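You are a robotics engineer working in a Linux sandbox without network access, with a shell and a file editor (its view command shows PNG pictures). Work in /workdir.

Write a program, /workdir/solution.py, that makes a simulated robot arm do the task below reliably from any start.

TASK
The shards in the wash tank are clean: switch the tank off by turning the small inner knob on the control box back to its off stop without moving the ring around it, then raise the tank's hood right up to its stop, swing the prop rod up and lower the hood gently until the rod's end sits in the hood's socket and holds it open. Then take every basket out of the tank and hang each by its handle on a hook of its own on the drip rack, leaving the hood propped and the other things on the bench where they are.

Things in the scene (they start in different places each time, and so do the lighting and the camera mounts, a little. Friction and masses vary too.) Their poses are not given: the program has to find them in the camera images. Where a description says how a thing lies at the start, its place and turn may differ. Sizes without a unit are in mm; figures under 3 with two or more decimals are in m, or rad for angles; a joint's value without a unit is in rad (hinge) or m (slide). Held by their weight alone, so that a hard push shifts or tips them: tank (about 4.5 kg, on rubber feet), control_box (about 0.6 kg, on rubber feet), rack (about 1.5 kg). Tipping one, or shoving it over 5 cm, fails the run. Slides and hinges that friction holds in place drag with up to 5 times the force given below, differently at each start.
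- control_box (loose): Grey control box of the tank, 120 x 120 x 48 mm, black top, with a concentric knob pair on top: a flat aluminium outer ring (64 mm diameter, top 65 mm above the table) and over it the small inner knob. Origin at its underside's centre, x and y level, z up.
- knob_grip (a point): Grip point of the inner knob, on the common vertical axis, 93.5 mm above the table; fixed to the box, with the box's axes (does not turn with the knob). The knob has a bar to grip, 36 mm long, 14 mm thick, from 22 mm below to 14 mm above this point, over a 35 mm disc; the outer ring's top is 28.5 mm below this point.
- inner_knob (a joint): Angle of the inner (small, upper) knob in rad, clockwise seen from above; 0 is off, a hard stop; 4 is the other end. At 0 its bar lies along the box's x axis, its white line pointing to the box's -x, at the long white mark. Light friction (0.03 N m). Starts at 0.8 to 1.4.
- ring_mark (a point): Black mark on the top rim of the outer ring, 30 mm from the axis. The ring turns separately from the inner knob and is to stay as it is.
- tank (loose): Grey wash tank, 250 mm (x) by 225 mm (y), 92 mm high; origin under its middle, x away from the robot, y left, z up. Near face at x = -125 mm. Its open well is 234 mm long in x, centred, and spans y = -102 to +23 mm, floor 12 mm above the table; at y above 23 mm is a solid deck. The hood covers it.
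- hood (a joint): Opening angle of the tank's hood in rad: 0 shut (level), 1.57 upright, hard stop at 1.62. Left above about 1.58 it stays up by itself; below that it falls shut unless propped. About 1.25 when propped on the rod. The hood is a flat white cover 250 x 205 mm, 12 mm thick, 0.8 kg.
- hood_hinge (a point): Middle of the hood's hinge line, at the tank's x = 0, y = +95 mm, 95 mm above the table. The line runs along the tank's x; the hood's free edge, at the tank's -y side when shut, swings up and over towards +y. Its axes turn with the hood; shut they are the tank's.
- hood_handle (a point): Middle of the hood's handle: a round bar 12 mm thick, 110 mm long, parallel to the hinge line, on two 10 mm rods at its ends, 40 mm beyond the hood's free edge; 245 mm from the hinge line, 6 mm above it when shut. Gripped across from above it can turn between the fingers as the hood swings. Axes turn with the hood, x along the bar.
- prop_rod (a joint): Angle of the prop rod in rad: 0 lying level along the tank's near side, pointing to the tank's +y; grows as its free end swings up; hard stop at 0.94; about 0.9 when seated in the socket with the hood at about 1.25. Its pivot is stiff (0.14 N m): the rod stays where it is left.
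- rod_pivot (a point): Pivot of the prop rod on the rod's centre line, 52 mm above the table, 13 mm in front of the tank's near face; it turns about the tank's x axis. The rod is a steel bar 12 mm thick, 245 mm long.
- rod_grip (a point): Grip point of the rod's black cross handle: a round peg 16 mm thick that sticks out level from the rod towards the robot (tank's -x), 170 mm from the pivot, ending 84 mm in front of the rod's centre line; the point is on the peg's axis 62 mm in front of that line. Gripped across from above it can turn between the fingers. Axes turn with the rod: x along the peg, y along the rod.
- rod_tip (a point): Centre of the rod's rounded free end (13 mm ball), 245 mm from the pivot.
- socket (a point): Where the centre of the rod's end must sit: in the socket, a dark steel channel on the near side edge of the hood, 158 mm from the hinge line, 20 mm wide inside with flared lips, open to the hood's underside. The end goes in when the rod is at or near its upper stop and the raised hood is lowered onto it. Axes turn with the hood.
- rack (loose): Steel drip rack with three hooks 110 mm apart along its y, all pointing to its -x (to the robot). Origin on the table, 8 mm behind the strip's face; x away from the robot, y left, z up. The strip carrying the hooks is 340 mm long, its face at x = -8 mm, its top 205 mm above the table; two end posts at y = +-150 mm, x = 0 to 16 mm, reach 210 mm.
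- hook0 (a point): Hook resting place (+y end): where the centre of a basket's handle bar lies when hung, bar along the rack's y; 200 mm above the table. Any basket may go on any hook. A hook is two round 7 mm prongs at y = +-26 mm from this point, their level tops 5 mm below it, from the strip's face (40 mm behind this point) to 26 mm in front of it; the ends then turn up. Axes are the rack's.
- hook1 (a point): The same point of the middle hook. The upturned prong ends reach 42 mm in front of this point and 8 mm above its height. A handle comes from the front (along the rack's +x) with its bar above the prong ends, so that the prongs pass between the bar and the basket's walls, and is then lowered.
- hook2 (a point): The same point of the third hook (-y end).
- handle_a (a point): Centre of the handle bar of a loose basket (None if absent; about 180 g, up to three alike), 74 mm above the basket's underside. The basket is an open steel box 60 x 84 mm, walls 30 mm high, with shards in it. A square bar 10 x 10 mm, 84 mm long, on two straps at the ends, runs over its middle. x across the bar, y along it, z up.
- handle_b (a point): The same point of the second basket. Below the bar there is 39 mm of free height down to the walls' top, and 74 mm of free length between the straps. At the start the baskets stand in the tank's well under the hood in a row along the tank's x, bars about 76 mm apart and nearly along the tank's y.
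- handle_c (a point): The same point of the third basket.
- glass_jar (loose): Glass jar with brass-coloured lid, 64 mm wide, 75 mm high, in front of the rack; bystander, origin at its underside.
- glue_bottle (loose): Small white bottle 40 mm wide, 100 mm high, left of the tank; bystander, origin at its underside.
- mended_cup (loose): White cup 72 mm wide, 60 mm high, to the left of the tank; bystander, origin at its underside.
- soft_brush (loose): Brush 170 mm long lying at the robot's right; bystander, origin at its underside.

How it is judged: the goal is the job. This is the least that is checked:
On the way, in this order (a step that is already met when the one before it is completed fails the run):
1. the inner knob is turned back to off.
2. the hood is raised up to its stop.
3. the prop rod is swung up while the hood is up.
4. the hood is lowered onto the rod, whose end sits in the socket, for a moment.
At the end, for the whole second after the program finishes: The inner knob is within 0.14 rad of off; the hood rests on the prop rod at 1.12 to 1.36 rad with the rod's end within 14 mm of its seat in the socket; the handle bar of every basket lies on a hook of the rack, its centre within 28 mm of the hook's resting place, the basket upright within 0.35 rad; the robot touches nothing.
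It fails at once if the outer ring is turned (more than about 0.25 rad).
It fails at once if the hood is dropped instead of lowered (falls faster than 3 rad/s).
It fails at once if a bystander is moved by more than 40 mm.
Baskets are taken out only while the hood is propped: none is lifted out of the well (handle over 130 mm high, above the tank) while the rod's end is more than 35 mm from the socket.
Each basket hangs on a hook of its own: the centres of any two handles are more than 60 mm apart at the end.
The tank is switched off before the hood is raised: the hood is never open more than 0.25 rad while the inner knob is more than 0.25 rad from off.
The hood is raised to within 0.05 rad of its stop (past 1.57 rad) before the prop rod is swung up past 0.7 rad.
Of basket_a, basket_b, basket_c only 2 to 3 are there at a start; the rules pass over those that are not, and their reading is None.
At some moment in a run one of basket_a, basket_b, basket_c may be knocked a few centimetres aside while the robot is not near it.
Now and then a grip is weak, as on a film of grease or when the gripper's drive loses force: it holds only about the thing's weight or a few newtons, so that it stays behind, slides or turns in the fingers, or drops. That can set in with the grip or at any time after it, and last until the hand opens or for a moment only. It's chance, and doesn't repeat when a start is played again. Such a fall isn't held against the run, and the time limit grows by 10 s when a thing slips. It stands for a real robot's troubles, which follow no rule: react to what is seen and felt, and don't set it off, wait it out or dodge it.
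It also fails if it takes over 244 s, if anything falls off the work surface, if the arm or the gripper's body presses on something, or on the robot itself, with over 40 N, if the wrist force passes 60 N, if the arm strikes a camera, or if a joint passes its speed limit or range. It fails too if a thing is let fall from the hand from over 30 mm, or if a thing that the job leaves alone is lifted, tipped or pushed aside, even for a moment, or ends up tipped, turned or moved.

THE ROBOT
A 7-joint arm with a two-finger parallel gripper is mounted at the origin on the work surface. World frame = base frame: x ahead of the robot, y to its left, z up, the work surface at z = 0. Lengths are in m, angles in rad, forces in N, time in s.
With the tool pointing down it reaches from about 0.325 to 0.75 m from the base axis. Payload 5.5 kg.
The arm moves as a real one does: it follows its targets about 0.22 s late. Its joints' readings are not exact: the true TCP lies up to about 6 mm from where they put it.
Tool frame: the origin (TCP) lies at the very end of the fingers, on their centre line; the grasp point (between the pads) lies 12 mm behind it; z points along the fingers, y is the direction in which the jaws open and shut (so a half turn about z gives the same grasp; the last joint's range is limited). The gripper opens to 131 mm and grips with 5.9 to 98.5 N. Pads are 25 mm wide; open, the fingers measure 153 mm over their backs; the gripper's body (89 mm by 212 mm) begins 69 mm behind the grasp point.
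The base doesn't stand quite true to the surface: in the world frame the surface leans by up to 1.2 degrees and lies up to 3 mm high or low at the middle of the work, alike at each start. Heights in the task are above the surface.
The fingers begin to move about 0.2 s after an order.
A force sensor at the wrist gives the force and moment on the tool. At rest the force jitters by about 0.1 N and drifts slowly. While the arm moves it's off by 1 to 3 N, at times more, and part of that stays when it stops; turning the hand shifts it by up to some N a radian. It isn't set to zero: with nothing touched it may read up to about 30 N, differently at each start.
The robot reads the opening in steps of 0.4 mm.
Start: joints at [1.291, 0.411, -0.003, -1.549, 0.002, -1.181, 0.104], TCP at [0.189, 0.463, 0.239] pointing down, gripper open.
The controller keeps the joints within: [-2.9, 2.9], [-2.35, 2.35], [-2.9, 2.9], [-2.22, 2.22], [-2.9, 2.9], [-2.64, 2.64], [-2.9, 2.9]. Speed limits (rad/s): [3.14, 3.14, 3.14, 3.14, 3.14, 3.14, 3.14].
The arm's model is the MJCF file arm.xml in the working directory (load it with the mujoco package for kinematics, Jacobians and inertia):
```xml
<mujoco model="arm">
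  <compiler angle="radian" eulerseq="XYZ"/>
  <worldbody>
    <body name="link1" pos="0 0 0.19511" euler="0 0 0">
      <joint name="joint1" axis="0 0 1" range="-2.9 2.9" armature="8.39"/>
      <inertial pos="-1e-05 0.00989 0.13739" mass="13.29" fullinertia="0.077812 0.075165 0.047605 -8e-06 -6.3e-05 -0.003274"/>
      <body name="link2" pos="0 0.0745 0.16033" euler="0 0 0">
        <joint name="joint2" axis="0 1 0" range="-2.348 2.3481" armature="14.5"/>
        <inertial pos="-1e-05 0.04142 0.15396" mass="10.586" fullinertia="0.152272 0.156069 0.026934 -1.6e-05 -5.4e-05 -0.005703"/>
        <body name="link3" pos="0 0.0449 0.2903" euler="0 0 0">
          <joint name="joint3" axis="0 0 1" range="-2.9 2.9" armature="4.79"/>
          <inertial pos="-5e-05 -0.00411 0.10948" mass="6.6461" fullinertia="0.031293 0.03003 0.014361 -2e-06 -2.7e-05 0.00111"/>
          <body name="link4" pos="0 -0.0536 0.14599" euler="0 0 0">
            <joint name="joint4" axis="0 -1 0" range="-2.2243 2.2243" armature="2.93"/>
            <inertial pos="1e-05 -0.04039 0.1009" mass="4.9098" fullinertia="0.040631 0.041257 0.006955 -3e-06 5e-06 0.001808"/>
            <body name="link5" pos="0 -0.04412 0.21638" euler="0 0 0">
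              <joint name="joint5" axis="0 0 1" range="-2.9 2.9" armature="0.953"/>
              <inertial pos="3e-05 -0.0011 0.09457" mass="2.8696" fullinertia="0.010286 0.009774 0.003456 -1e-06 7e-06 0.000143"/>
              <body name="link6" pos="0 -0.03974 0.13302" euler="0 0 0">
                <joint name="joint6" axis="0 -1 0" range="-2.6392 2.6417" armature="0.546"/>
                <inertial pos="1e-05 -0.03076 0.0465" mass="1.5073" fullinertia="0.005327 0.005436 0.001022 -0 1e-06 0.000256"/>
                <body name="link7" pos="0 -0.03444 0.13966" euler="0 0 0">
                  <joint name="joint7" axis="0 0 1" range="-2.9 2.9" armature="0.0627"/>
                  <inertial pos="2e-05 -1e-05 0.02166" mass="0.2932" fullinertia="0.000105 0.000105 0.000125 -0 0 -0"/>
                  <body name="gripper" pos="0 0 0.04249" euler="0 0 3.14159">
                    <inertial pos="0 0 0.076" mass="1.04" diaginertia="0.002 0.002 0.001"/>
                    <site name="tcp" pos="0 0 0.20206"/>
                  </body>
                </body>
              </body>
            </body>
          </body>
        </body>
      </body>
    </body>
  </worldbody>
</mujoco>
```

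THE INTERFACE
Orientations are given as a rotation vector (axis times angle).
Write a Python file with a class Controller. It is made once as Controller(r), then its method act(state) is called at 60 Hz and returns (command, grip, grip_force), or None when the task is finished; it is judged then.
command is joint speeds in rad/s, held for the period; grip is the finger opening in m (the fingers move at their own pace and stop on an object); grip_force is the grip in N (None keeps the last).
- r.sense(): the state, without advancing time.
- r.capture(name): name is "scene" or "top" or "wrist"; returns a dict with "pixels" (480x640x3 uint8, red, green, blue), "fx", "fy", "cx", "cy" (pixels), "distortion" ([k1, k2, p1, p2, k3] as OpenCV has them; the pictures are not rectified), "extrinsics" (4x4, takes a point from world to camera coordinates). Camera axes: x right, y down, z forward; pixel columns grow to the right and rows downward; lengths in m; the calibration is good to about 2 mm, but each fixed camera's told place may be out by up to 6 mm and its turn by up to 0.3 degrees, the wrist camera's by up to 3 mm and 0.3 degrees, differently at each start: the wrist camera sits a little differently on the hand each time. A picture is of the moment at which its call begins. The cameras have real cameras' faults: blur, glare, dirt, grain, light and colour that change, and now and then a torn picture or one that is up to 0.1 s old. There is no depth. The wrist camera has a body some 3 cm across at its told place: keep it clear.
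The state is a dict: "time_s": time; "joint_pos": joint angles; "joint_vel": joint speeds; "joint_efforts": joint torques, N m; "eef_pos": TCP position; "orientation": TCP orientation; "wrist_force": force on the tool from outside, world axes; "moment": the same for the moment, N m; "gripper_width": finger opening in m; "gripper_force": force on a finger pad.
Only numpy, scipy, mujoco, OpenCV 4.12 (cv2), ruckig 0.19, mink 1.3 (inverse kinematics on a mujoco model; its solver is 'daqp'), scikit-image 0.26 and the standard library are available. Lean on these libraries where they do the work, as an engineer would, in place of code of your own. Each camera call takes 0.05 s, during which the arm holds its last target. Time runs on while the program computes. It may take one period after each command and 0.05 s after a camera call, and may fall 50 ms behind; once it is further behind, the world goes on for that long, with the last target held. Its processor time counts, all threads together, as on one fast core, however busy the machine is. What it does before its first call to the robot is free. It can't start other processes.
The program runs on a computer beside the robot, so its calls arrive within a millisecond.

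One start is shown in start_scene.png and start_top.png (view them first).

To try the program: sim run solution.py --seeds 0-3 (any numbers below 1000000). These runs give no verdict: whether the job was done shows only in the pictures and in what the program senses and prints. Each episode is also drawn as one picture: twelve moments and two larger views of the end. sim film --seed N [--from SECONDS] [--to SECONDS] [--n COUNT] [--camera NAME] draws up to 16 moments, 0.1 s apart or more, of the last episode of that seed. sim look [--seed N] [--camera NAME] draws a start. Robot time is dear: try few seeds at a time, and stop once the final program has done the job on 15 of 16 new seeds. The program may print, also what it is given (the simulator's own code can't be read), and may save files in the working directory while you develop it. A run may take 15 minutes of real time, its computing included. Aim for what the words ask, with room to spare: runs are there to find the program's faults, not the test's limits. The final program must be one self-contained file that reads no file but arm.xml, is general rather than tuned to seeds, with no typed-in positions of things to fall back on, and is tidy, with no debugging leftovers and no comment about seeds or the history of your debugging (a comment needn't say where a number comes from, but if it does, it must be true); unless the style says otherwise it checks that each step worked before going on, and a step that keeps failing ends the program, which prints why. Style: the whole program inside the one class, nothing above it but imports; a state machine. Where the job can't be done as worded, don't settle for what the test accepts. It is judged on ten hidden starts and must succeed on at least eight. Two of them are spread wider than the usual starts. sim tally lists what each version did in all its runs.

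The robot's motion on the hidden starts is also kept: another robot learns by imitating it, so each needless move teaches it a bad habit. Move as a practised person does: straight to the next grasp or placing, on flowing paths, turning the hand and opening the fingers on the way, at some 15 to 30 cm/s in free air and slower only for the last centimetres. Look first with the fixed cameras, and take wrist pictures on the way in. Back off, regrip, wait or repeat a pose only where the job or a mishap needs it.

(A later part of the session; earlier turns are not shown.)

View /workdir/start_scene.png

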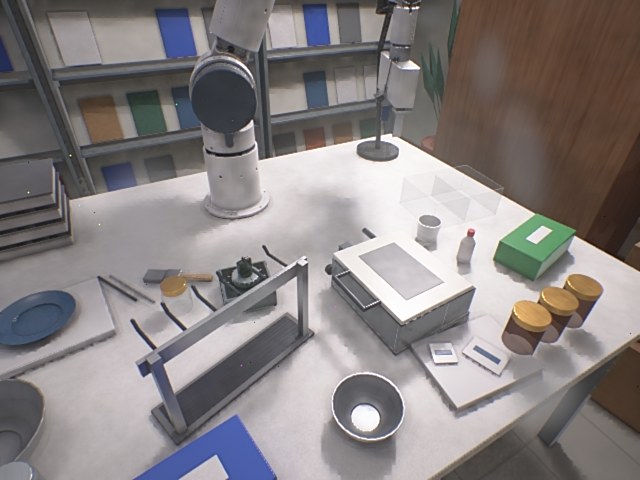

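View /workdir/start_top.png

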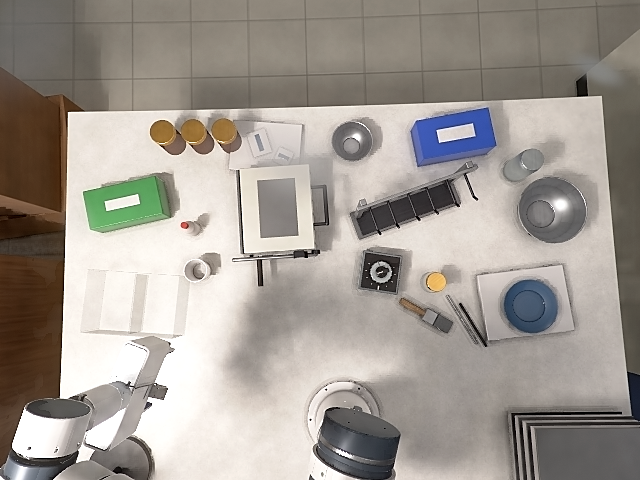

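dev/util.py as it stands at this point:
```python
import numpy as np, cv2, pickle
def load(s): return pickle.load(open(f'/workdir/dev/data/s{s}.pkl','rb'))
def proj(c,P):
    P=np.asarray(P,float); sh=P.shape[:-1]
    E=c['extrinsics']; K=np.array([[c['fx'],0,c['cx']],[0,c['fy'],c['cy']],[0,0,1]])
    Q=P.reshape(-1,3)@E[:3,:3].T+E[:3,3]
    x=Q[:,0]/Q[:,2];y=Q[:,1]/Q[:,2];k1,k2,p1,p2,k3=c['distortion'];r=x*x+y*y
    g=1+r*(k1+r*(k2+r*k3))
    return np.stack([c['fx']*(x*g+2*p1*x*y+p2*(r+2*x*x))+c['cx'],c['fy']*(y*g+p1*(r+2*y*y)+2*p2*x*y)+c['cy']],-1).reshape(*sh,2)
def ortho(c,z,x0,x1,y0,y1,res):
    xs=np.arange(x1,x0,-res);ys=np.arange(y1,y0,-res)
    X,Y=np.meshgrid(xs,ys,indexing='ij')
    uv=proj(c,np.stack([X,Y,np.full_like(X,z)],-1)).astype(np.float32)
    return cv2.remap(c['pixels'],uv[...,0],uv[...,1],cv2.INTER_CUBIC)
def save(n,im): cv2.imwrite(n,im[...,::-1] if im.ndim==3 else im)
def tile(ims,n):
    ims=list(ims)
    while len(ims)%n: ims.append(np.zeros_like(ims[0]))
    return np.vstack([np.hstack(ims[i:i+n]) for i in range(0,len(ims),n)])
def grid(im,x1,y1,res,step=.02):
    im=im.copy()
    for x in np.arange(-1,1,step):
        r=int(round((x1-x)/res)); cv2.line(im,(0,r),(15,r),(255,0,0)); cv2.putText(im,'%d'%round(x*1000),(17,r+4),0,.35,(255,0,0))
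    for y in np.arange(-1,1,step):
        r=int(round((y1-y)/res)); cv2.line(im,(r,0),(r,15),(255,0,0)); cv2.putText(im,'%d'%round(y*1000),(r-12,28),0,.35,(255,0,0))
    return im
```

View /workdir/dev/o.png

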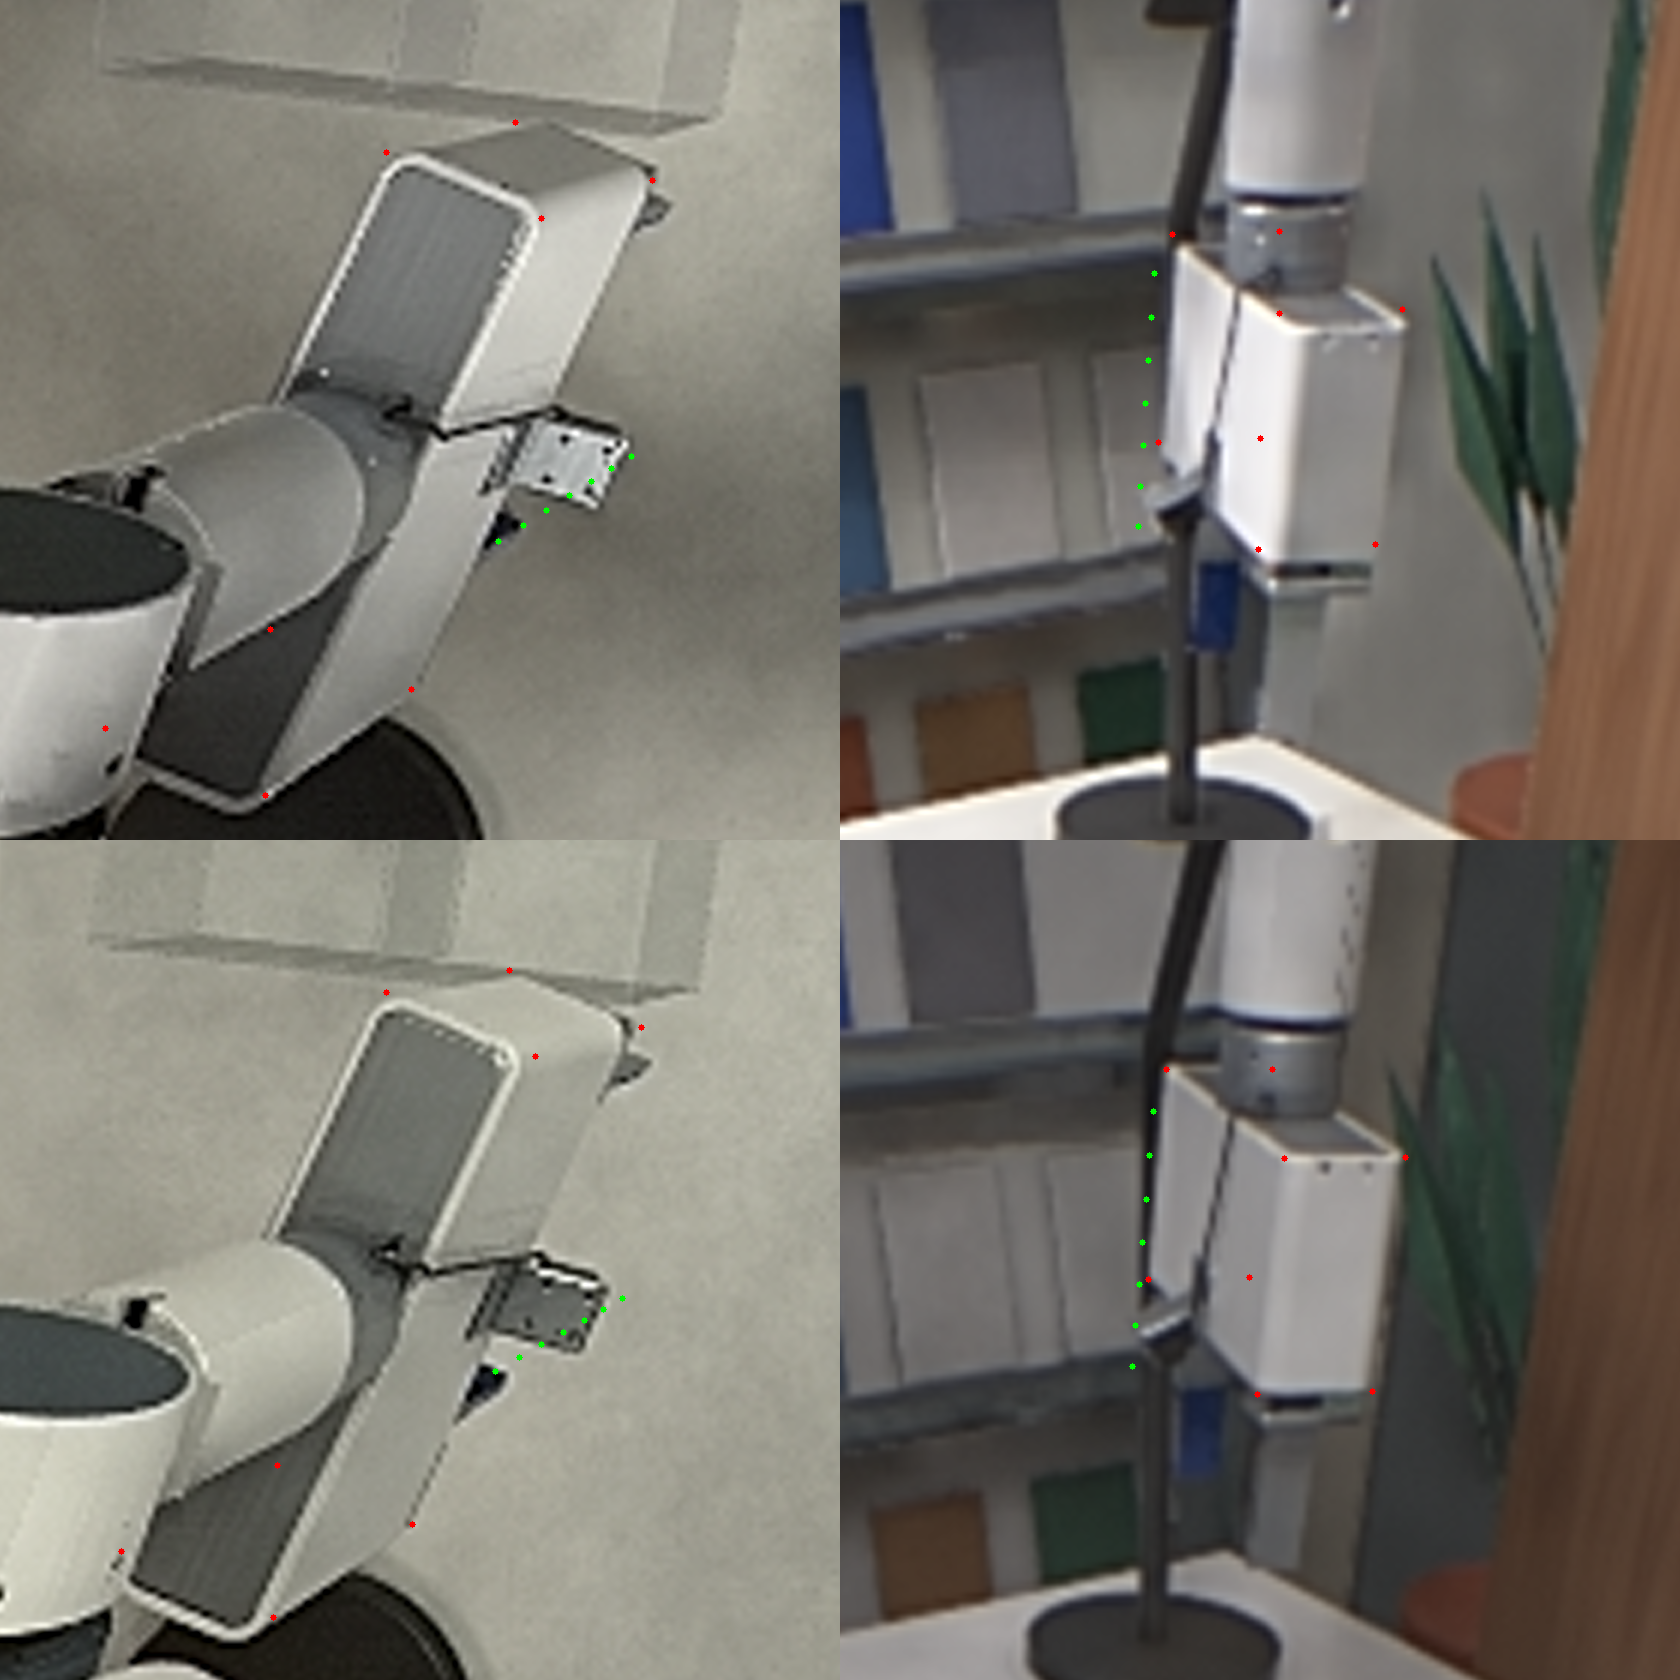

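```bash
cd /workdir/dev; cat > p1_world.py <<'E'
    # ------------------------------------------------------------------ scene model

    def build_model(self):
        """Build one MuJoCo model of arm, cameras and things (sizes in mm).

        Each unknown is a joint of it, so qpos is the state of the Kalman filter; for the
        arm's joints the state is the error of their readings.
        """
        spec = mujoco.MjSpec.from_file("arm.xml")
        spec.compiler.boundmass = spec.compiler.boundinertia = 1e-6
        spread = {f"joint{i}": 0.0025 for i in range(1, 8)}
        pieces = []
        eye = np.eye(3)

        def body(name, parent, pos=(0, 0, 0), **joints):
            new = spec.body(parent).add_body(name=name, pos=np.divide(pos, 1000))
            for key, sigma in joints.items():
                kind = mujoco.mjtJoint.mjJNT_HINGE if key[0] == "r" else mujoco.mjtJoint.mjJNT_SLIDE
                new.add_joint(name=f"{name}.{key}", type=kind, axis=eye["xyz".index(key[-1])])
                spread[f"{name}.{key}"] = sigma

        def edge(name, a, b, out=(0, 0, 0), radius=0, sign=0):
            """Visible edge; sign is +1 if it is brighter towards out, -1 if darker, 0 if either."""
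            count = max(1, round(np.linalg.norm(np.subtract(b, a)) / 22))
            half = np.subtract(b, a) / (2 * count)
            for i in range(count):
                pieces.append((name, np.r_[a + (2 * i + 1) * half, 0.8 * half, radius] / 1000, out, sign))

        def patch(name, xs, ys, z, sign):
            for i, side in enumerate((-1, 1)):
                edge(name, (xs[i], ys[0], z), (xs[i], ys[1], z), (side, 0, 0.5), sign=sign)
                edge(name, (xs[0], ys[i], z), (xs[1], ys[i], z), (0, side, 0.5), sign=sign)

        def circle(name, radius, z, sign):
            for angle in np.arange(12) * np.pi / 6:
                out = np.array([np.cos(angle), np.sin(angle), 0])
                middle, along = radius * out + z * eye[2], 0.2 * radius * np.cross(eye[2], out)
                edge(name, middle - along, middle + along, out + 0.5 * eye[2], sign=sign)

        def geom(name, **shape):
            part = name.split("/")[0]
            hand = part in ("ghost", "load")
            obstacle = part in ("tank", "hood", "rod", "box", "rack", "bench") or "basket" in part
            spec.body(name).add_geom(contype=int(hand), conaffinity=int(obstacle), group=int(hand),
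                                     margin=self.ROOM if hand else 0, **shape)

        def block(name, *spans, edges="xyz", solid=True):
            spans = np.array(spans, float)
            if solid:
                geom(name, type=mujoco.mjtGeom.mjGEOM_BOX, pos=spans.mean(1) / 1000,
                     size=np.ptp(spans, axis=1) / 2000)
            for axis in map("xyz".index, edges):
                u, v = (axis + 1) % 3, (axis + 2) % 3
                for i, j in product((0, 1), repeat=2):
                    corner = spans[u, i] * eye[u] + spans[v, j] * eye[v]
                    edge(name, corner + spans[axis, 0] * eye[axis], corner + spans[axis, 1] * eye[axis],
                         (2 * i - 1) * eye[u] + (2 * j - 1) * eye[v])

        def bar(name, a, b, radius, edges=True, solid=True):
            if solid:
                geom(name, type=mujoco.mjtGeom.mjGEOM_CYLINDER, fromto=np.r_[a, b] / 1000,
                     size=(radius / 1000, 0, 0))
            for side in (-1, 1) if edges else ():
                edge(name, a, b, radius=side * radius)

        def basket(name, edges=True):
            block(name, (-5, 5), (-42, 42), (-5, 5), edges="xy" * edges)
            block(name, (-30, 30), (-42, 42), (-74, -44), edges="xyz" * edges)
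            for side in (-1, 1):
                block(name, (-5, 5), sorted((37 * side, 42 * side)), (-44, -5), edges="z" * edges)

        mount = dict(x=0.003, y=0.003, z=0.003, rx=0.003, ry=0.003, rz=0.003)
        level = dict(x=0.004, y=0.004, rz=0.03)
        free = dict(x=0, y=0, z=0, rz=0, ry=0, rx=0)
        body("top", "world", **mount)
        body("scene", "world", **mount)
        body("wrist", "gripper", **dict(mount, x=0.0015, y=0.0015, z=0.0015))

        # The arm's links only serve to tell what they hide.
        bar("world", (0, 0, 0), (0, 0, 280), 85, edges=False)
        for name, a, b, radius in (
                ("link1", (0, -120, 160), (0, 190, 160), 90), ("link2", (0, 45, 0), (0, 45, 290), 75),
                ("link3", (0, 0, 0), (0, 0, 146), 70), ("link3", (0, 105, 146), (0, -150, 146), 70),
                ("link4", (0, -44, 0), (0, -44, 216), 62), ("link5", (0, 0, 0), (0, 0, 133), 55),
                ("link5", (0, 90, 133), (0, -115, 133), 56), ("link6", (0, -34, 0), (0, -34, 140), 38)):
            bar(name, a, b, radius, edges=False)

        body("hand", "gripper", (0, 0, 202.06))
        block("hand", (-28, 28), (-92, 92), (-199, -96), edges="y")
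        block("hand", (-20, 20), (-100, 100), (-199, -96), edges="x")
        for x, y in product((-20, 20), (-92, 92)):
            bar("hand", (x, y, -195), (x, y, -100), 8)
        bar("hand", (0, 0, -240), (0, 0, -200), 31)
        block("hand", (-61, -28), (-16, 16), (-120, -90), edges="")
        for name, side in (("hand/left", 1), ("hand/right", -1)):
            body(name, "hand", y=0)
            block(name, (-12.5, 12.5), sorted((0, 7 * side)), (-38, 0), edges="xz")
            block(name, (-12.5, 12.5), sorted((2 * side, 13 * side)), (-81, -38), edges="")
            block(name, (-26, 26), sorted((0, 40 * side)), (-96, -81), edges="")
        body("held", "hand", **free)
        basket("held")

        # The ghost is a slightly fat copy of the hand and its load, placed at will to test clearance.
        body("ghost", "world", **free)
        block("ghost", (-31, 31), (-103, 103), (-200, -92), edges="")
        block("ghost", (-62, -28), (-25, 25), (-135, -85), edges="")
        bar("ghost", (0, 0, -340), (0, 0, -200), 38, edges=False)
        bar("ghost", (0, 0, -450), (0, 0, -330), 70, edges=False)
        geom("ghost", type=mujoco.mjtGeom.mjGEOM_SPHERE, pos=(0.0725, -0.022, -0.1814), size=(0.026, 0, 0))
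        for name, side in (("ghost/left", 1), ("ghost/right", -1)):
            body(name, "ghost", y=0)
            block(name, (-12.5, 12.5), sorted((0, 11 * side)), (-81, 0), edges="")
            block(name, (-28, 28), sorted((0, 41 * side)), (-96, -81), edges="")
        body("load", "ghost", **free)
        basket("load", edges=False)

        body("bench", "world", z=0.002, rx=0.008, ry=0.008)
        block("bench", (100, 1000), (-800, 800), (-50, -1), edges="")

        body("tank", "bench", **level)
        block("tank", (-125, 125), (-110, 113), (2, 92), solid=False)
        for xs, ys in (((-125, -117), (-110, 23)), ((117, 125), (-110, 23)),
                       ((-125, 125), (-110, -102)), ((-125, 125), (23, 113))):
            block("tank", xs, ys, (0, 92), edges="")
        block("tank", (-125, 125), (-110, 113), (0, 12), edges="")
        body("hood", "tank", (0, 95, 95), rx=0)
        block("hood", (-125, 125), (-205, 0), (0, 12))
        patch("hood", (-85, 85), (-160, -50), 12.3, 1)
        bar("hood", (-55, -245, 6), (55, -245, 6), 6)
        for x in (-50, 50):
            bar("hood", (x, -239, 6), (x, -205, 6), 5)
        block("hood", (-150, -125), (-178, -138), (-22, 14), edges="")
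        body("rod", "tank", (-138, -107, 52), rx=0)
        bar("rod", (0, 0, 0), (0, 250, 0), 6)
        bar("rod", (-84, 170, 0), (-6, 170, 0), 8)
        edge("rod", (-84, 164, 4), (-84, 176, 4), (-1, 0, 0.5))

        body("box", "bench", **level)
        block("box", (-60, 60), (-60, 60), (2, 48))
        patch("box", (-54, 54), (-54, 54), 48.3, 1)
        bar("box", (0, 0, 48), (0, 0, 65), 31, edges=False)
        circle("box", 32, 65, -1)
        body("knob", "box", rz=0)
        bar("knob", (0, 0, 65), (0, 0, 71.5), 17, edges=False)
        circle("knob", 17.5, 69, 1)
        block("knob", (-18, 18), (-7, 7), (71.5, 107.5))

        body("rack", "bench", **level)
        block("rack", (-62, 28), (-170, 170), (0, 8), edges="xy")
        patch("rack", (-55, 15), (-160, 160), 8.3, 0)
        block("rack", (-8, 0), (-170, 170), (175, 205))
        for y in (-150, 150):
            block("rack", (0, 16), (y - 8, y + 8), (8, 210))
        for hook, side in product(self.HOOKS, (-26, 26)):
            y = 1000 * hook[1] + side
            bar("rack", (-8, y, 191.5), (-74, y, 191.5), 3.5)
            bar("rack", (-74, y, 191.5), (-89, y, 206), 3.5)

        for name in self.BASKETS:
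            body(name, "bench", **free)
            basket(name)

        self.model = spec.compile()
        self.data = mujoco.MjData(self.model)
        self.index = {name: self.model.joint(name).id for name in spread}
        self.x = np.zeros(self.model.nq)
        self.cov = np.diag([spread[self.model.joint(i).name] ** 2 for i in range(self.model.nq)])
        for name in (*self.BASKETS, "held", "load"):
            self.x[self.index[f"{name}.z"]] = self.PARKED
        names, shapes, outs, signs = map(np.array, zip(*pieces))
        self.edges = SimpleNamespace(
            body=np.array([self.model.body(name).id for name in names]),
            thing=np.array([name.split("/")[0].replace("knob", "box") for name in names]),
            centre=shapes[:, :3], half=shapes[:, 3:6], radius=shapes[:, 6], out=outs, sign=signs)

    def joints(self, name):
        """Indices of a body's joints in the state."""
        body = self.model.body(name)
        return body.jntadr[0] + np.arange(body.jntnum[0])

    def assume(self, name, values, sigmas):
        """Forget what is known of a body's joints and start from a new guess."""
        ids = self.joints(name)
        self.x[ids] = values
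        self.cov[ids, :] = self.cov[:, ids] = 0
        self.cov[ids, ids] = np.square(sigmas)

    def pose_model(self, x, state):
        """Put the model in the state x, with the arm and fingers as they read."""
        qpos = self.data.qpos
        qpos[:] = x
        qpos[:7] += state["joint_pos"]
        qpos[self.index["hand/left.y"]] = state["gripper_width"] / 2
        qpos[self.index["hand/right.y"]] = -state["gripper_width"] / 2
        qpos[self.index["ghost.z"]] = 2 * self.PARKED
        mujoco.mj_kinematics(self.model, self.data)
        mujoco.mj_comPos(self.model, self.data)

    def placement(self, name):
        """World transform of a body of the posed model."""
        body = self.data.body(name)
        return self.transform(body.xmat.reshape(3, 3), body.xpos)

    @staticmethod
    def transform(rotation, position):
        matrix = np.eye(4)
        matrix[:3, :3], matrix[:3, 3] = rotation, position
        return matrix

    # ------------------------------------------------------------------ seeing

    def shoot(self, camera):
        """Take a picture; None if it is too dark to use."""
        state = self.robot.sense()
        picture = self.robot.capture(camera)
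        grey = cv2.cvtColor(picture["pixels"], cv2.COLOR_RGB2GRAY).astype(np.float32)
        bright = np.percentile(grey[:320:8, ::8], 90)
        if bright < 20:
            return None
        mount = np.linalg.inv(picture["extrinsics"])
        if camera == "wrist":
            tool = self.transform(Rotation.from_rotvec(state["orientation"]).as_matrix(), state["eef_pos"])
            mount = np.linalg.inv(tool) @ mount
            mount[:3, 3] += self.model.site("tcp").pos
        self.model.body(camera).pos = mount[:3, 3]
        self.model.body(camera).quat = Rotation.from_matrix(mount[:3, :3]).as_quat(scalar_first=True)
        return SimpleNamespace(
            camera=camera, state=state, grey=cv2.GaussianBlur(np.sqrt(grey / bright), (0, 0), 0.6),
            focal=np.array([picture["fx"], picture["fy"]]), centre=np.array([picture["cx"], picture["cy"]]),
            distortion=picture["distortion"])

    def project(self, view, points):
        """Pixels of world points, for the posed model."""
        camera = self.placement(view.camera)
        local = (points - camera[:3, 3]) @ camera[:3, :3]
        flat = np.clip(local[..., :2] / np.maximum(local[..., 2:], 1e-3), -1.1, 1.1)
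        r2 = np.sum(flat ** 2, -1, keepdims=True)
        k1, k2, _, _, k3 = view.distortion
        return flat * (1 + r2 * (k1 + r2 * (k2 + r2 * k3))) * view.focal + view.centre

    def outline(self, things, eye):
        """The edge pieces of some things that can be seen from a point, in the world."""
        edges = self.edges
        ids = np.flatnonzero(np.isin(edges.thing, things))
        turn = self.data.xmat[edges.body[ids]].reshape(-1, 3, 3)
        centre, half, out = (np.einsum("nij,nj->ni", turn, v[ids]) for v in (edges.centre, edges.half, edges.out))
        centre += self.data.xpos[edges.body[ids]]
        sideways = np.cross(half, centre - eye)
        sideways /= np.linalg.norm(sideways, axis=1, keepdims=True) + 1e-12
        radius = edges.radius[ids, None]
        centre += radius * sideways
        out += np.sign(radius) * sideways
        rays = np.concatenate([centre + 0.0006 * out + end * half - eye for end in (-1, 1)])
        length = np.linalg.norm(rays, axis=1)
        hit, distance = np.zeros(len(rays), np.int32), np.zeros(len(rays))
        mujoco.mj_multiRay(self.model, self.data, eye, (rays / length[:, None]).ravel(),
                           np.array([1, 0, 0, 0, 0, 0], np.uint8), True, -1, hit, distance, None, len(rays), 3.0)
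        free = ((hit < 0) | (distance > length - 0.0003)).reshape(2, -1).all(0)
        out[:, 2] *= edges.sign[ids] == 0
        return ids[free], centre[free], half[free], out[free]

    def jacobian(self, bodies, points):
        """Motion of points fixed to bodies per unit of each joint: (n, 3, joints)."""
        result = np.zeros((len(points), 3, self.model.nv))
        shift, spin = np.zeros((2, 3, self.model.nv))
        for body in np.unique(bodies):
            mujoco.mj_jacBody(self.model, self.data, shift, spin, body)
            arms = points[bodies == body] - self.data.xpos[body]
            result[bodies == body] = shift - np.cross(arms[:, None], eye3).transpose(0, 2, 1) @ spin
        return result

    def measure(self, view, things):
        """Edge strength across each visible edge piece, and how the state moves the piece."""
        self.pose_model(self.x, view.state)
        camera = self.placement(view.camera)
        ids, centre, half, out = self.outline(things, camera[:3, 3].copy())
        pixel = self.project(view, centre)
        along = self.project(view, centre + half) - pixel
        size = np.linalg.norm(along, axis=1)
        depth = (centre - camera[:3, 3]) @ camera[:3, 2]
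        keep = (size > 0.7) & (depth > 0.05) & np.all((pixel > 8) & (pixel < (632, 472)), axis=1)
        ids, centre, out, pixel, along, size = (v[keep] for v in (ids, centre, out, pixel, along, size))
        if len(ids) == 0:
            return None
        normal = along[:, ::-1] * (1, -1) / size[:, None]
        outward = np.sum(normal * (self.project(view, centre + 0.001 * out) - pixel), axis=1)
        normal *= np.where(outward < 0, -1, 1)[:, None]
        slope = np.einsum("nk,nik->ni", normal,
                          self.project(view, centre[:, None] + 1e-4 * np.eye(3)) - pixel[:, None]) / 1e-4
        on_camera = np.full(len(ids), self.model.body(view.camera).id)
        rows = np.einsum("ni,nij->nj", slope,
                         self.jacobian(self.edges.body[ids], centre) - self.jacobian(on_camera, centre))
        offsets = np.arange(-2 * self.SCAN - 1, 2 * self.SCAN + 2) / 2
        grid = (pixel[:, None, None] + np.linspace(-1, 1, 5)[:, None, None] * along[:, None, None]
                + offsets[:, None] * normal[:, None, None]).astype(np.float32)
        profile = cv2.remap(view.grey, grid.reshape(-1, len(offsets), 2), None, cv2.INTER_LINEAR,
                            borderMode=cv2.BORDER_REPLICATE).reshape(len(ids), 5, -1).mean(1)
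        gradient = profile[:, 2:] - profile[:, :-2]
        sign = self.edges.sign[ids, None]
        strength = np.where(sign == 0, np.abs(gradient), np.maximum(sign * gradient, 0))
        return SimpleNamespace(ids=ids, rows=rows, normal=normal, pixel=pixel, along=along, strength=strength)

    def look(self, view, things):
        """Kalman update from one picture. Returns the share of each thing's edges that was found."""
        found = {}
        seen = view and self.measure(view, things)
        if not seen:
            return found
        # Three unknowns belong to the picture alone: its age and a small shift each way.
        count = self.model.nq
        rows = np.c_[seen.rows, seen.rows[:, :7] @ view.state["joint_vel"], seen.normal]
        cov = block_diag(self.cov, 0.03 ** 2, 0.2 ** 2, 0.2 ** 2)
        change = np.zeros(count + 3)
        for thing in things:
            mine = self.edges.thing[seen.ids] == thing
            if mine.sum() < 6:
                continue
            jac, strength = rows[mine], seen.strength[mine]
            start = jac @ change
            where = self.align(strength, start, jac @ cov @ jac.T)
            for window in (1.5, 1.0):
                peak, contrast = self.nearest_peak(strength, where, window)
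                for _ in range(2):
                    weight = contrast / (1 + ((peak - where) / 0.5) ** 2) ** 2 / 0.6 ** 2
                    information = jac.T @ (weight[:, None] * jac)
                    posterior = np.linalg.solve(np.eye(len(cov)) + cov @ information, cov)
                    step = posterior @ (jac.T @ (weight * (peak - start)))
                    where = start + jac @ step
            found[thing] = np.mean((contrast > 0.3) & (np.abs(peak - where) < 0.7))
            if found[thing] > self.SEEN:
                change += step
                cov = (posterior + posterior.T) / 2
        self.x += change[:count]
        self.cov = cov[:count, :count]
        return found

    def align(self, strength, start, cov):
        """Best joint shift of a thing's edge pieces, searched along its three least known motions."""
        score = strength / (strength + 0.05)
        variances, modes = eigh(cov, subset_by_index=(len(cov) - 3, len(cov) - 1))
        modes = modes * np.sqrt(np.maximum(variances, 0))
        steps = np.clip(np.ceil(4 * np.sqrt(np.mean(modes ** 2, axis=0))), 1, 7).astype(int)
        trials = np.stack(np.meshgrid(*(np.linspace(-3, 3, 2 * n + 1) for n in steps)), -1).reshape(-1, 3)
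        shifts = start + trials @ modes.T
        cells = np.clip(np.rint(2 * (shifts + self.SCAN)).astype(int), 0, score.shape[1] - 1)
        total = score[np.arange(len(start)), cells].sum(1) - 0.3 * np.sum(trials ** 2, axis=1)
        return shifts[np.argmax(total)]

    def nearest_peak(self, strength, where, window):
        """Sub-pixel place and contrast (0 to 1) of the strongest edge near each expected place."""
        offsets = np.arange(1, strength.shape[1] - 1) / 2 - self.SCAN
        before, middle, after = strength[:, :-2], strength[:, 1:-1], strength[:, 2:]
        distance = (offsets - where[:, None]) / window
        merit = middle * (middle > before) * (middle >= after) * np.maximum(1 - distance ** 2 / 1.5, 0)
        best = np.arange(len(where)), merit.argmax(1)
        a, b, c = before[best], middle[best], after[best]
        valid = merit[best] > 0
        peak = offsets[best[1]] + 0.25 * (c - a) / np.maximum(2 * b - a - c, 1e-9)
        return np.where(valid, peak, where), valid * b ** 2 / (b ** 2 + 0.025 ** 2)

    def search(self, view, things, frame, area, height, yaws, cell):
        """Score (yaw, x, y) for a thing standing anywhere in an area of a frame, by its level edges."""
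        x = self.x.copy()
        x[self.joints(things[0])] = 0
        x[self.joints(things[0])[:2]] = 5, 0
        self.pose_model(x, view.state)
        origin = self.placement(things[0])
        ids, centre, half, out = self.outline(things, origin[:3, 3] + 2 * origin[:3, 2])
        centre, half, out = (v @ origin[:3, :3] for v in (centre - origin[:3, 3], half, out))
        flat = np.abs(half[:, 2]) < 1e-4
        centre, half, out, sign = centre[flat], half[flat], out[flat], self.edges.sign[ids[flat]]
        facing = np.arctan2(half[:, 0], -half[:, 1])
        facing += np.pi * (out[:, 0] * np.cos(facing) + out[:, 1] * np.sin(facing) < 0)
        levels = np.round(centre[:, 2] / 0.008) * 0.008

        self.pose_model(self.x, view.state)
        base = self.placement(frame)
        pad = int(np.hypot(*centre[:, :2].T).max() / cell) + 2
        xs, ys = (np.arange(low - pad * cell, high + pad * cell, cell) for low, high in area)
        plane = np.stack(np.meshgrid(xs, ys, 0, indexing="ij"), -1)[:, :, 0]
        slopes = {}
        for level in np.unique(levels):
            pixels = self.project(view, (plane + (0, 0, height + level)) @ base[:3, :3].T + base[:3, 3])
            gradient = np.array(np.gradient(cv2.remap(view.grey, pixels.astype(np.float32), None,
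                                                      cv2.INTER_LINEAR, borderMode=cv2.BORDER_REPLICATE)))
            slopes[level] = gradient / (np.hypot(*gradient) + 0.025)
        size = len(xs) - 2 * pad, len(ys) - 2 * pad
        scores = np.zeros((len(yaws), *size), np.float32)
        for score, yaw in zip(scores, yaws):
            cells = np.rint(Rotation.from_euler("z", yaw).apply(centre)[:, :2] / cell).astype(int) + pad
            for (i, j), level, angle, polarity in zip(cells, levels, facing + yaw, sign):
                gx, gy = slopes[level][:, i:i + size[0], j:j + size[1]]
                across = cv2.addWeighted(gx, np.cos(angle), gy, np.sin(angle), 0)
                score += across * np.float32(polarity) if polarity else np.abs(across)
        return scores / len(centre), xs[pad:-pad], ys[pad:-pad]
E
sed -i 's/np.cross(arms\[:, None\], eye3)/np.cross(arms[:, None], np.eye(3))/' p1_world.py
cat > head0.py <<'E'
from itertools import product
from types import SimpleNamespace
import cv2, mujoco, numpy as np
from scipy.linalg import block_diag, eigh
from scipy.spatial.transform import Rotation
class Controller:
    ROOM=.03; PARKED=-5.; SCAN=14; SEEN=.3
    BASKETS=("basket0","basket1","basket2")
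    HOOKS=[(-.048,y,.2) for y in(.11,0,-.11)]
    def __init__(s,r):
        s.robot=r; s.build_model()
E
cat > off.py <<'E'
import os; os.environ['OPENBLAS_NUM_THREADS']='1'
os.chdir('/workdir')
from util import *
import time
cv2.setNumThreads(1)
np.set_printoptions(precision=4,suppress=True,linewidth=220)
ns={}
exec(open('dev/head0.py').read()+open('dev/p1_world.py').read(),ns)
Controller=ns['Controller']
class Fake:
    def sense(s): return s.st
    def capture(s,n): return s.pic
def view(c,name,st,pic):
    c.robot.st=st;c.robot.pic=pic; v=c.shoot(name)
    if v: v.rgb=pic['pixels']
    return v
def overlay(c,v,things,k=3,crop=None):
    m=c.measure(v,things)
    im=v.rgb
    if v.camera=='wrist': im=(255*(im/max(1,im.max()))**.6).astype(np.uint8)
    im=cv2.resize(im,None,fx=k,fy=k,interpolation=cv2.INTER_CUBIC)
    if m:
      pk,ct=c.nearest_peak(m.strength,np.zeros(len(m.ids)),1.)
      for p,a,d,w in zip(m.pixel,m.along,pk,ct):
        f=lambda q: tuple((((q+.5)*k-.5)*16).astype(int))
        cv2.line(im,f(p-a*.6),f(p+a*.6),(0,255,0) if w>.3 and abs(d)<.7 else (255,0,0),1,cv2.LINE_AA,4)
    if crop is not None: im=im[crop[1]*k:crop[3]*k,crop[0]*k:crop[2]*k]
    return im
TH={'tank':['tank','hood','rod'],'box':['box'],'rack':['rack']}
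def init(c,v):
    sc=[]
    for n in TH:
        yaws=np.radians(np.arange(-45,46,3.))
        S,xs,ys=c.search(v,TH[n],'bench',((.3,.8),(-.55,.55)),0,yaws,.004)
        a,i,j=np.unravel_index(S.argmax(),S.shape)
        best=S.max(); S[:,max(0,i-6):i+7,max(0,j-6):j+7]=0
        c.assume(n,(xs[i],ys[j],yaws[a]),(.005,.005,.03)); sc+=[best,S.max()]
    c.assume('knob',-1.1,.2)
    return np.array(sc)
E
cat > t1.py <<'E'
from off import *
cr=pickle.load(open('dev/data/crude.pkl','rb'))
B=[]
for s in range(24):
    d=load(s);c=Controller(Fake());vs=[view(c,n,d['state'],d[n][i]) for i in(1,2) for n in('top','scene')]
    t=time.time();sc=init(c,vs[2]);t1=time.time()
    err=[np.abs(c.x[c.joints(n)][:2]-cr[s][n][1:3]).max() for n in TH]
    for v in vs: f=c.look(v,['hood','rack','tank','rod','box','hand'])
    print(s,sc.round(2),np.round(err,3),'%.2f %.3f'%(t1-t,(time.time()-t1)/4),{k:round(float(x),2) for k,x in f.items()},c.x[c.joints('bench')],c.x[c.joints('knob')]);B.append(c.x.copy())
    if s==15: save('dev/o.png',np.vstack([overlay(c,vs[2],['hood','rack','tank','rod','box'],4,(160,140,560,320)),overlay(c,vs[3],['hood','rack','tank','rod','box'],4,(110,190,510,440))]))
B=np.array(B)
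for n in['bench','top','scene']: print(n,B[:,c.joints(n)].mean(0),B[:,c.joints(n)].std(0))
print(B[:,:7].mean(0),B[:,:7].std(0))
E
python t1.py
```

View /workdir/dev/o.png

```text
0 [0.62 0.41 0.67 0.44 0.57 0.53] [0.002 0.002 0.005] 0.30 0.016 {'hood': 0.84, 'rack': 0.61, 'tank': 0.55, 'box': 0.54, 'hand': 0.45} [ 0.0022 -0.0089  0.0081] [-0.9898]
1 [0.71 0.48 0.75 0.43 0.58 0.5 ] [0.003 0.003 0.005] 0.30 0.016 {'hood': 0.86, 'rack': 0.73, 'tank': 0.52, 'box': 0.49, 'hand': 0.69} [ 0.0011 -0.006   0.0077] [-1.118]
2 [0.7  0.47 0.72 0.46 0.65 0.55] [0.003 0.002 0.001] 0.29 0.016 {'hood': 0.71, 'rack': 0.68, 'tank': 0.61, 'rod': 0.14, 'box': 0.56, 'hand': 0.43} [ 0.0001 -0.0066  0.0074] [-1.1118]
3 [0.68 0.44 0.74 0.4  0.64 0.59] [0.003 0.001 0.005] 0.30 0.016 {'hood': 0.76, 'rack': 0.7, 'tank': 0.5, 'box': 0.43, 'hand': 0.61} [ 0.0011 -0.0088  0.0098] [-1.0519]
4 [0.71 0.46 0.71 0.42 0.66 0.56] [0.004 0.001 0.001] 0.30 0.017 {'hood': 0.65, 'rack': 0.58, 'tank': 0.56, 'box': 0.72, 'hand': 0.61} [-0.0008 -0.0082  0.0013] [-0.7859]
5 [0.72 0.44 0.73 0.38 0.6  0.55] [0.001 0.002 0.002] 0.30 0.017 {'hood': 0.81, 'rack': 0.69, 'tank': 0.51, 'rod': 0.5, 'box': 0.42, 'hand': 0.5} [ 0.001  -0.0076  0.0121] [-1.0657]
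6 [0.71 0.45 0.73 0.45 0.62 0.55] [0.002 0.002 0.003] 0.30 0.017 {'hood': 0.8, 'rack': 0.73, 'tank': 0.6, 'box': 0.62, 'hand': 0.48} [-0.0005 -0.0093  0.0014] [-1.0786]
7 [0.71 0.46 0.72 0.43 0.59 0.55] [0.002 0.003 0.005] 0.31 0.017 {'hood': 0.75, 'rack': 0.64, 'tank': 0.66, 'box': 0.44, 'hand': 0.49} [ 0.0004 -0.0112  0.0041] [-1.1323]
8 [0.72 0.41 0.69 0.4  0.62 0.56] [0.004 0.001 0.002] 0.34 0.019 {'hood': 0.58, 'rack': 0.69, 'tank': 0.26, 'box': 0.4, 'hand': 0.51} [ 0.0021 -0.0092  0.0077] [-1.2776]
9 [0.59 0.34 0.73 0.42 0.59 0.52] [0.003 0.001 0.005] 0.35 0.021 {'hood': 0.75, 'rack': 0.54, 'tank': 0.62, 'box': 0.42, 'hand': 0.14} [ 0.0011 -0.0075  0.0049] [-1.1819]
10 [0.74 0.46 0.77 0.46 0.63 0.56] [0.004 0.003 0.003] 0.36 0.020 {'hood': 0.87, 'rack': 0.7, 'tank': 0.49, 'box': 0.6, 'hand': 0.61} [-0.0004 -0.0055  0.0069] [-1.2183]
11 [0.55 0.32 0.59 0.35 0.52 0.45] [0.006 0.002 0.002] 0.35 0.019 {'hood': 0.69, 'rack': 0.64, 'tank': 0.38, 'box': 0.46, 'hand': 0.55} [-0.002  -0.0092 -0.0005] [-1.1243]
12 [0.69 0.45 0.73 0.45 0.61 0.54] [0.005 0.003 0.003] 0.34 0.018 {'hood': 0.52, 'rack': 0.81, 'tank': 0.44, 'rod': 0.83, 'box': 0.24, 'hand': 0.43} [ 0.0016 -0.0062  0.0106] [-1.1885]
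13 [0.68 0.46 0.72 0.41 0.61 0.51] [0.004 0.001 0.005] 0.31 0.019 {'hood': 0.73, 'rack': 0.66, 'tank': 0.57, 'box': 0.43, 'hand': 0.61} [ 0.0028 -0.0069  0.0036] [-1.1982]
14 [0.68 0.44 0.73 0.45 0.6  0.53] [0.    0.002 0.004] 0.33 0.017 {'hood': 0.59, 'rack': 0.71, 'tank': 0.52, 'box': 0.4, 'hand': 0.39} [ 0.002  -0.0093  0.0093] [-1.0679]
15 [0.72 0.46 0.69 0.41 0.62 0.57] [0.    0.002 0.011] 0.33 0.017 {'hood': 0.64, 'rack': 0.73, 'tank': 0.55, 'box': 0.37, 'hand': 0.64} [-0.0007 -0.009   0.0046] [-1.0072]
16 [0.73 0.47 0.7  0.42 0.61 0.55] [0.004 0.003 0.003] 0.32 0.019 {'hood': 0.67, 'rack': 0.63, 'tank': 0.47, 'rod': 0.5, 'box': 0.43, 'hand': 0.59} [ 0.0003 -0.0104  0.0074] [-1.2057]
17 [0.76 0.44 0.71 0.45 0.63 0.56] [0.002 0.001 0.002] 0.35 0.017 {'hood': 0.54, 'rack': 0.72, 'tank': 0.39, 'box': 0.47, 'hand': 0.45} [ 0.0009 -0.0082  0.011 ] [-1.1475]
18 [0.66 0.41 0.7  0.42 0.57 0.5 ] [0.001 0.005 0.001] 0.32 0.018 {'hood': 0.69, 'rack': 0.66, 'tank': 0.44, 'box': 0.4, 'hand': 0.43} [-0.0014 -0.0034  0.005 ] [-1.1979]
19 [0.71 0.41 0.73 0.4  0.6  0.55] [0.001 0.001 0.004] 0.35 0.020 {'hood': 0.55, 'rack': 0.63, 'tank': 0.72, 'rod': 0.17, 'box': 0.62, 'hand': 0.57} [ 0.0015 -0.0078  0.0082] [-1.1147]
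20 [0.68 0.41 0.73 0.4  0.58 0.55] [0.003 0.003 0.004] 0.34 0.019 {'hood': 0.65, 'rack': 0.78, 'tank': 0.45, 'rod': 0.17, 'box': 0.63, 'hand': 0.66} [ 0.0012 -0.0111  0.0055] [-1.13]
21 [0.68 0.45 0.73 0.4  0.64 0.55] [0.003 0.003 0.001] 0.35 0.021 {'hood': 0.64, 'rack': 0.74, 'tank': 0.46, 'rod': 0.71, 'box': 0.3, 'hand': 0.56} [ 0.0016 -0.0072  0.0053] [-1.0826]
22 [0.74 0.5  0.62 0.4  0.63 0.56] [0.003 0.002 0.003] 0.35 0.020 {'hood': 0.62, 'rack': 0.75, 'tank': 0.26, 'box': 0.26, 'hand': 0.48} [ 0.0026 -0.0042  0.0118] [-1.0727]
23 [0.69 0.41 0.66 0.47 0.61 0.53] [0.001 0.002 0.005] 0.31 0.017 {'hood': 0.59, 'rack': 0.66, 'tank': 0.71, 'box': 0.57, 'hand': 0.41} [ 0.0005 -0.0102  0.0048] [-1.1287]
bench [ 0.0008 -0.008   0.0066] [0.0012 0.002  0.0033]
top [-0.      0.0004  0.0013  0.001   0.0004  0.0005] [0.002  0.0015 0.0019 0.0012 0.0009 0.0014]
scene [-0.0005  0.0029 -0.0013 -0.0018  0.0008 -0.0017] [0.0019 0.0019 0.0025 0.0019 0.0019 0.002 ]
[ 0.0016 -0.0002  0.0016  0.0007  0.0004  0.0002 -0.0004] [0.001  0.0008 0.001  0.001  0.0006 0.0008 0.0005]
```

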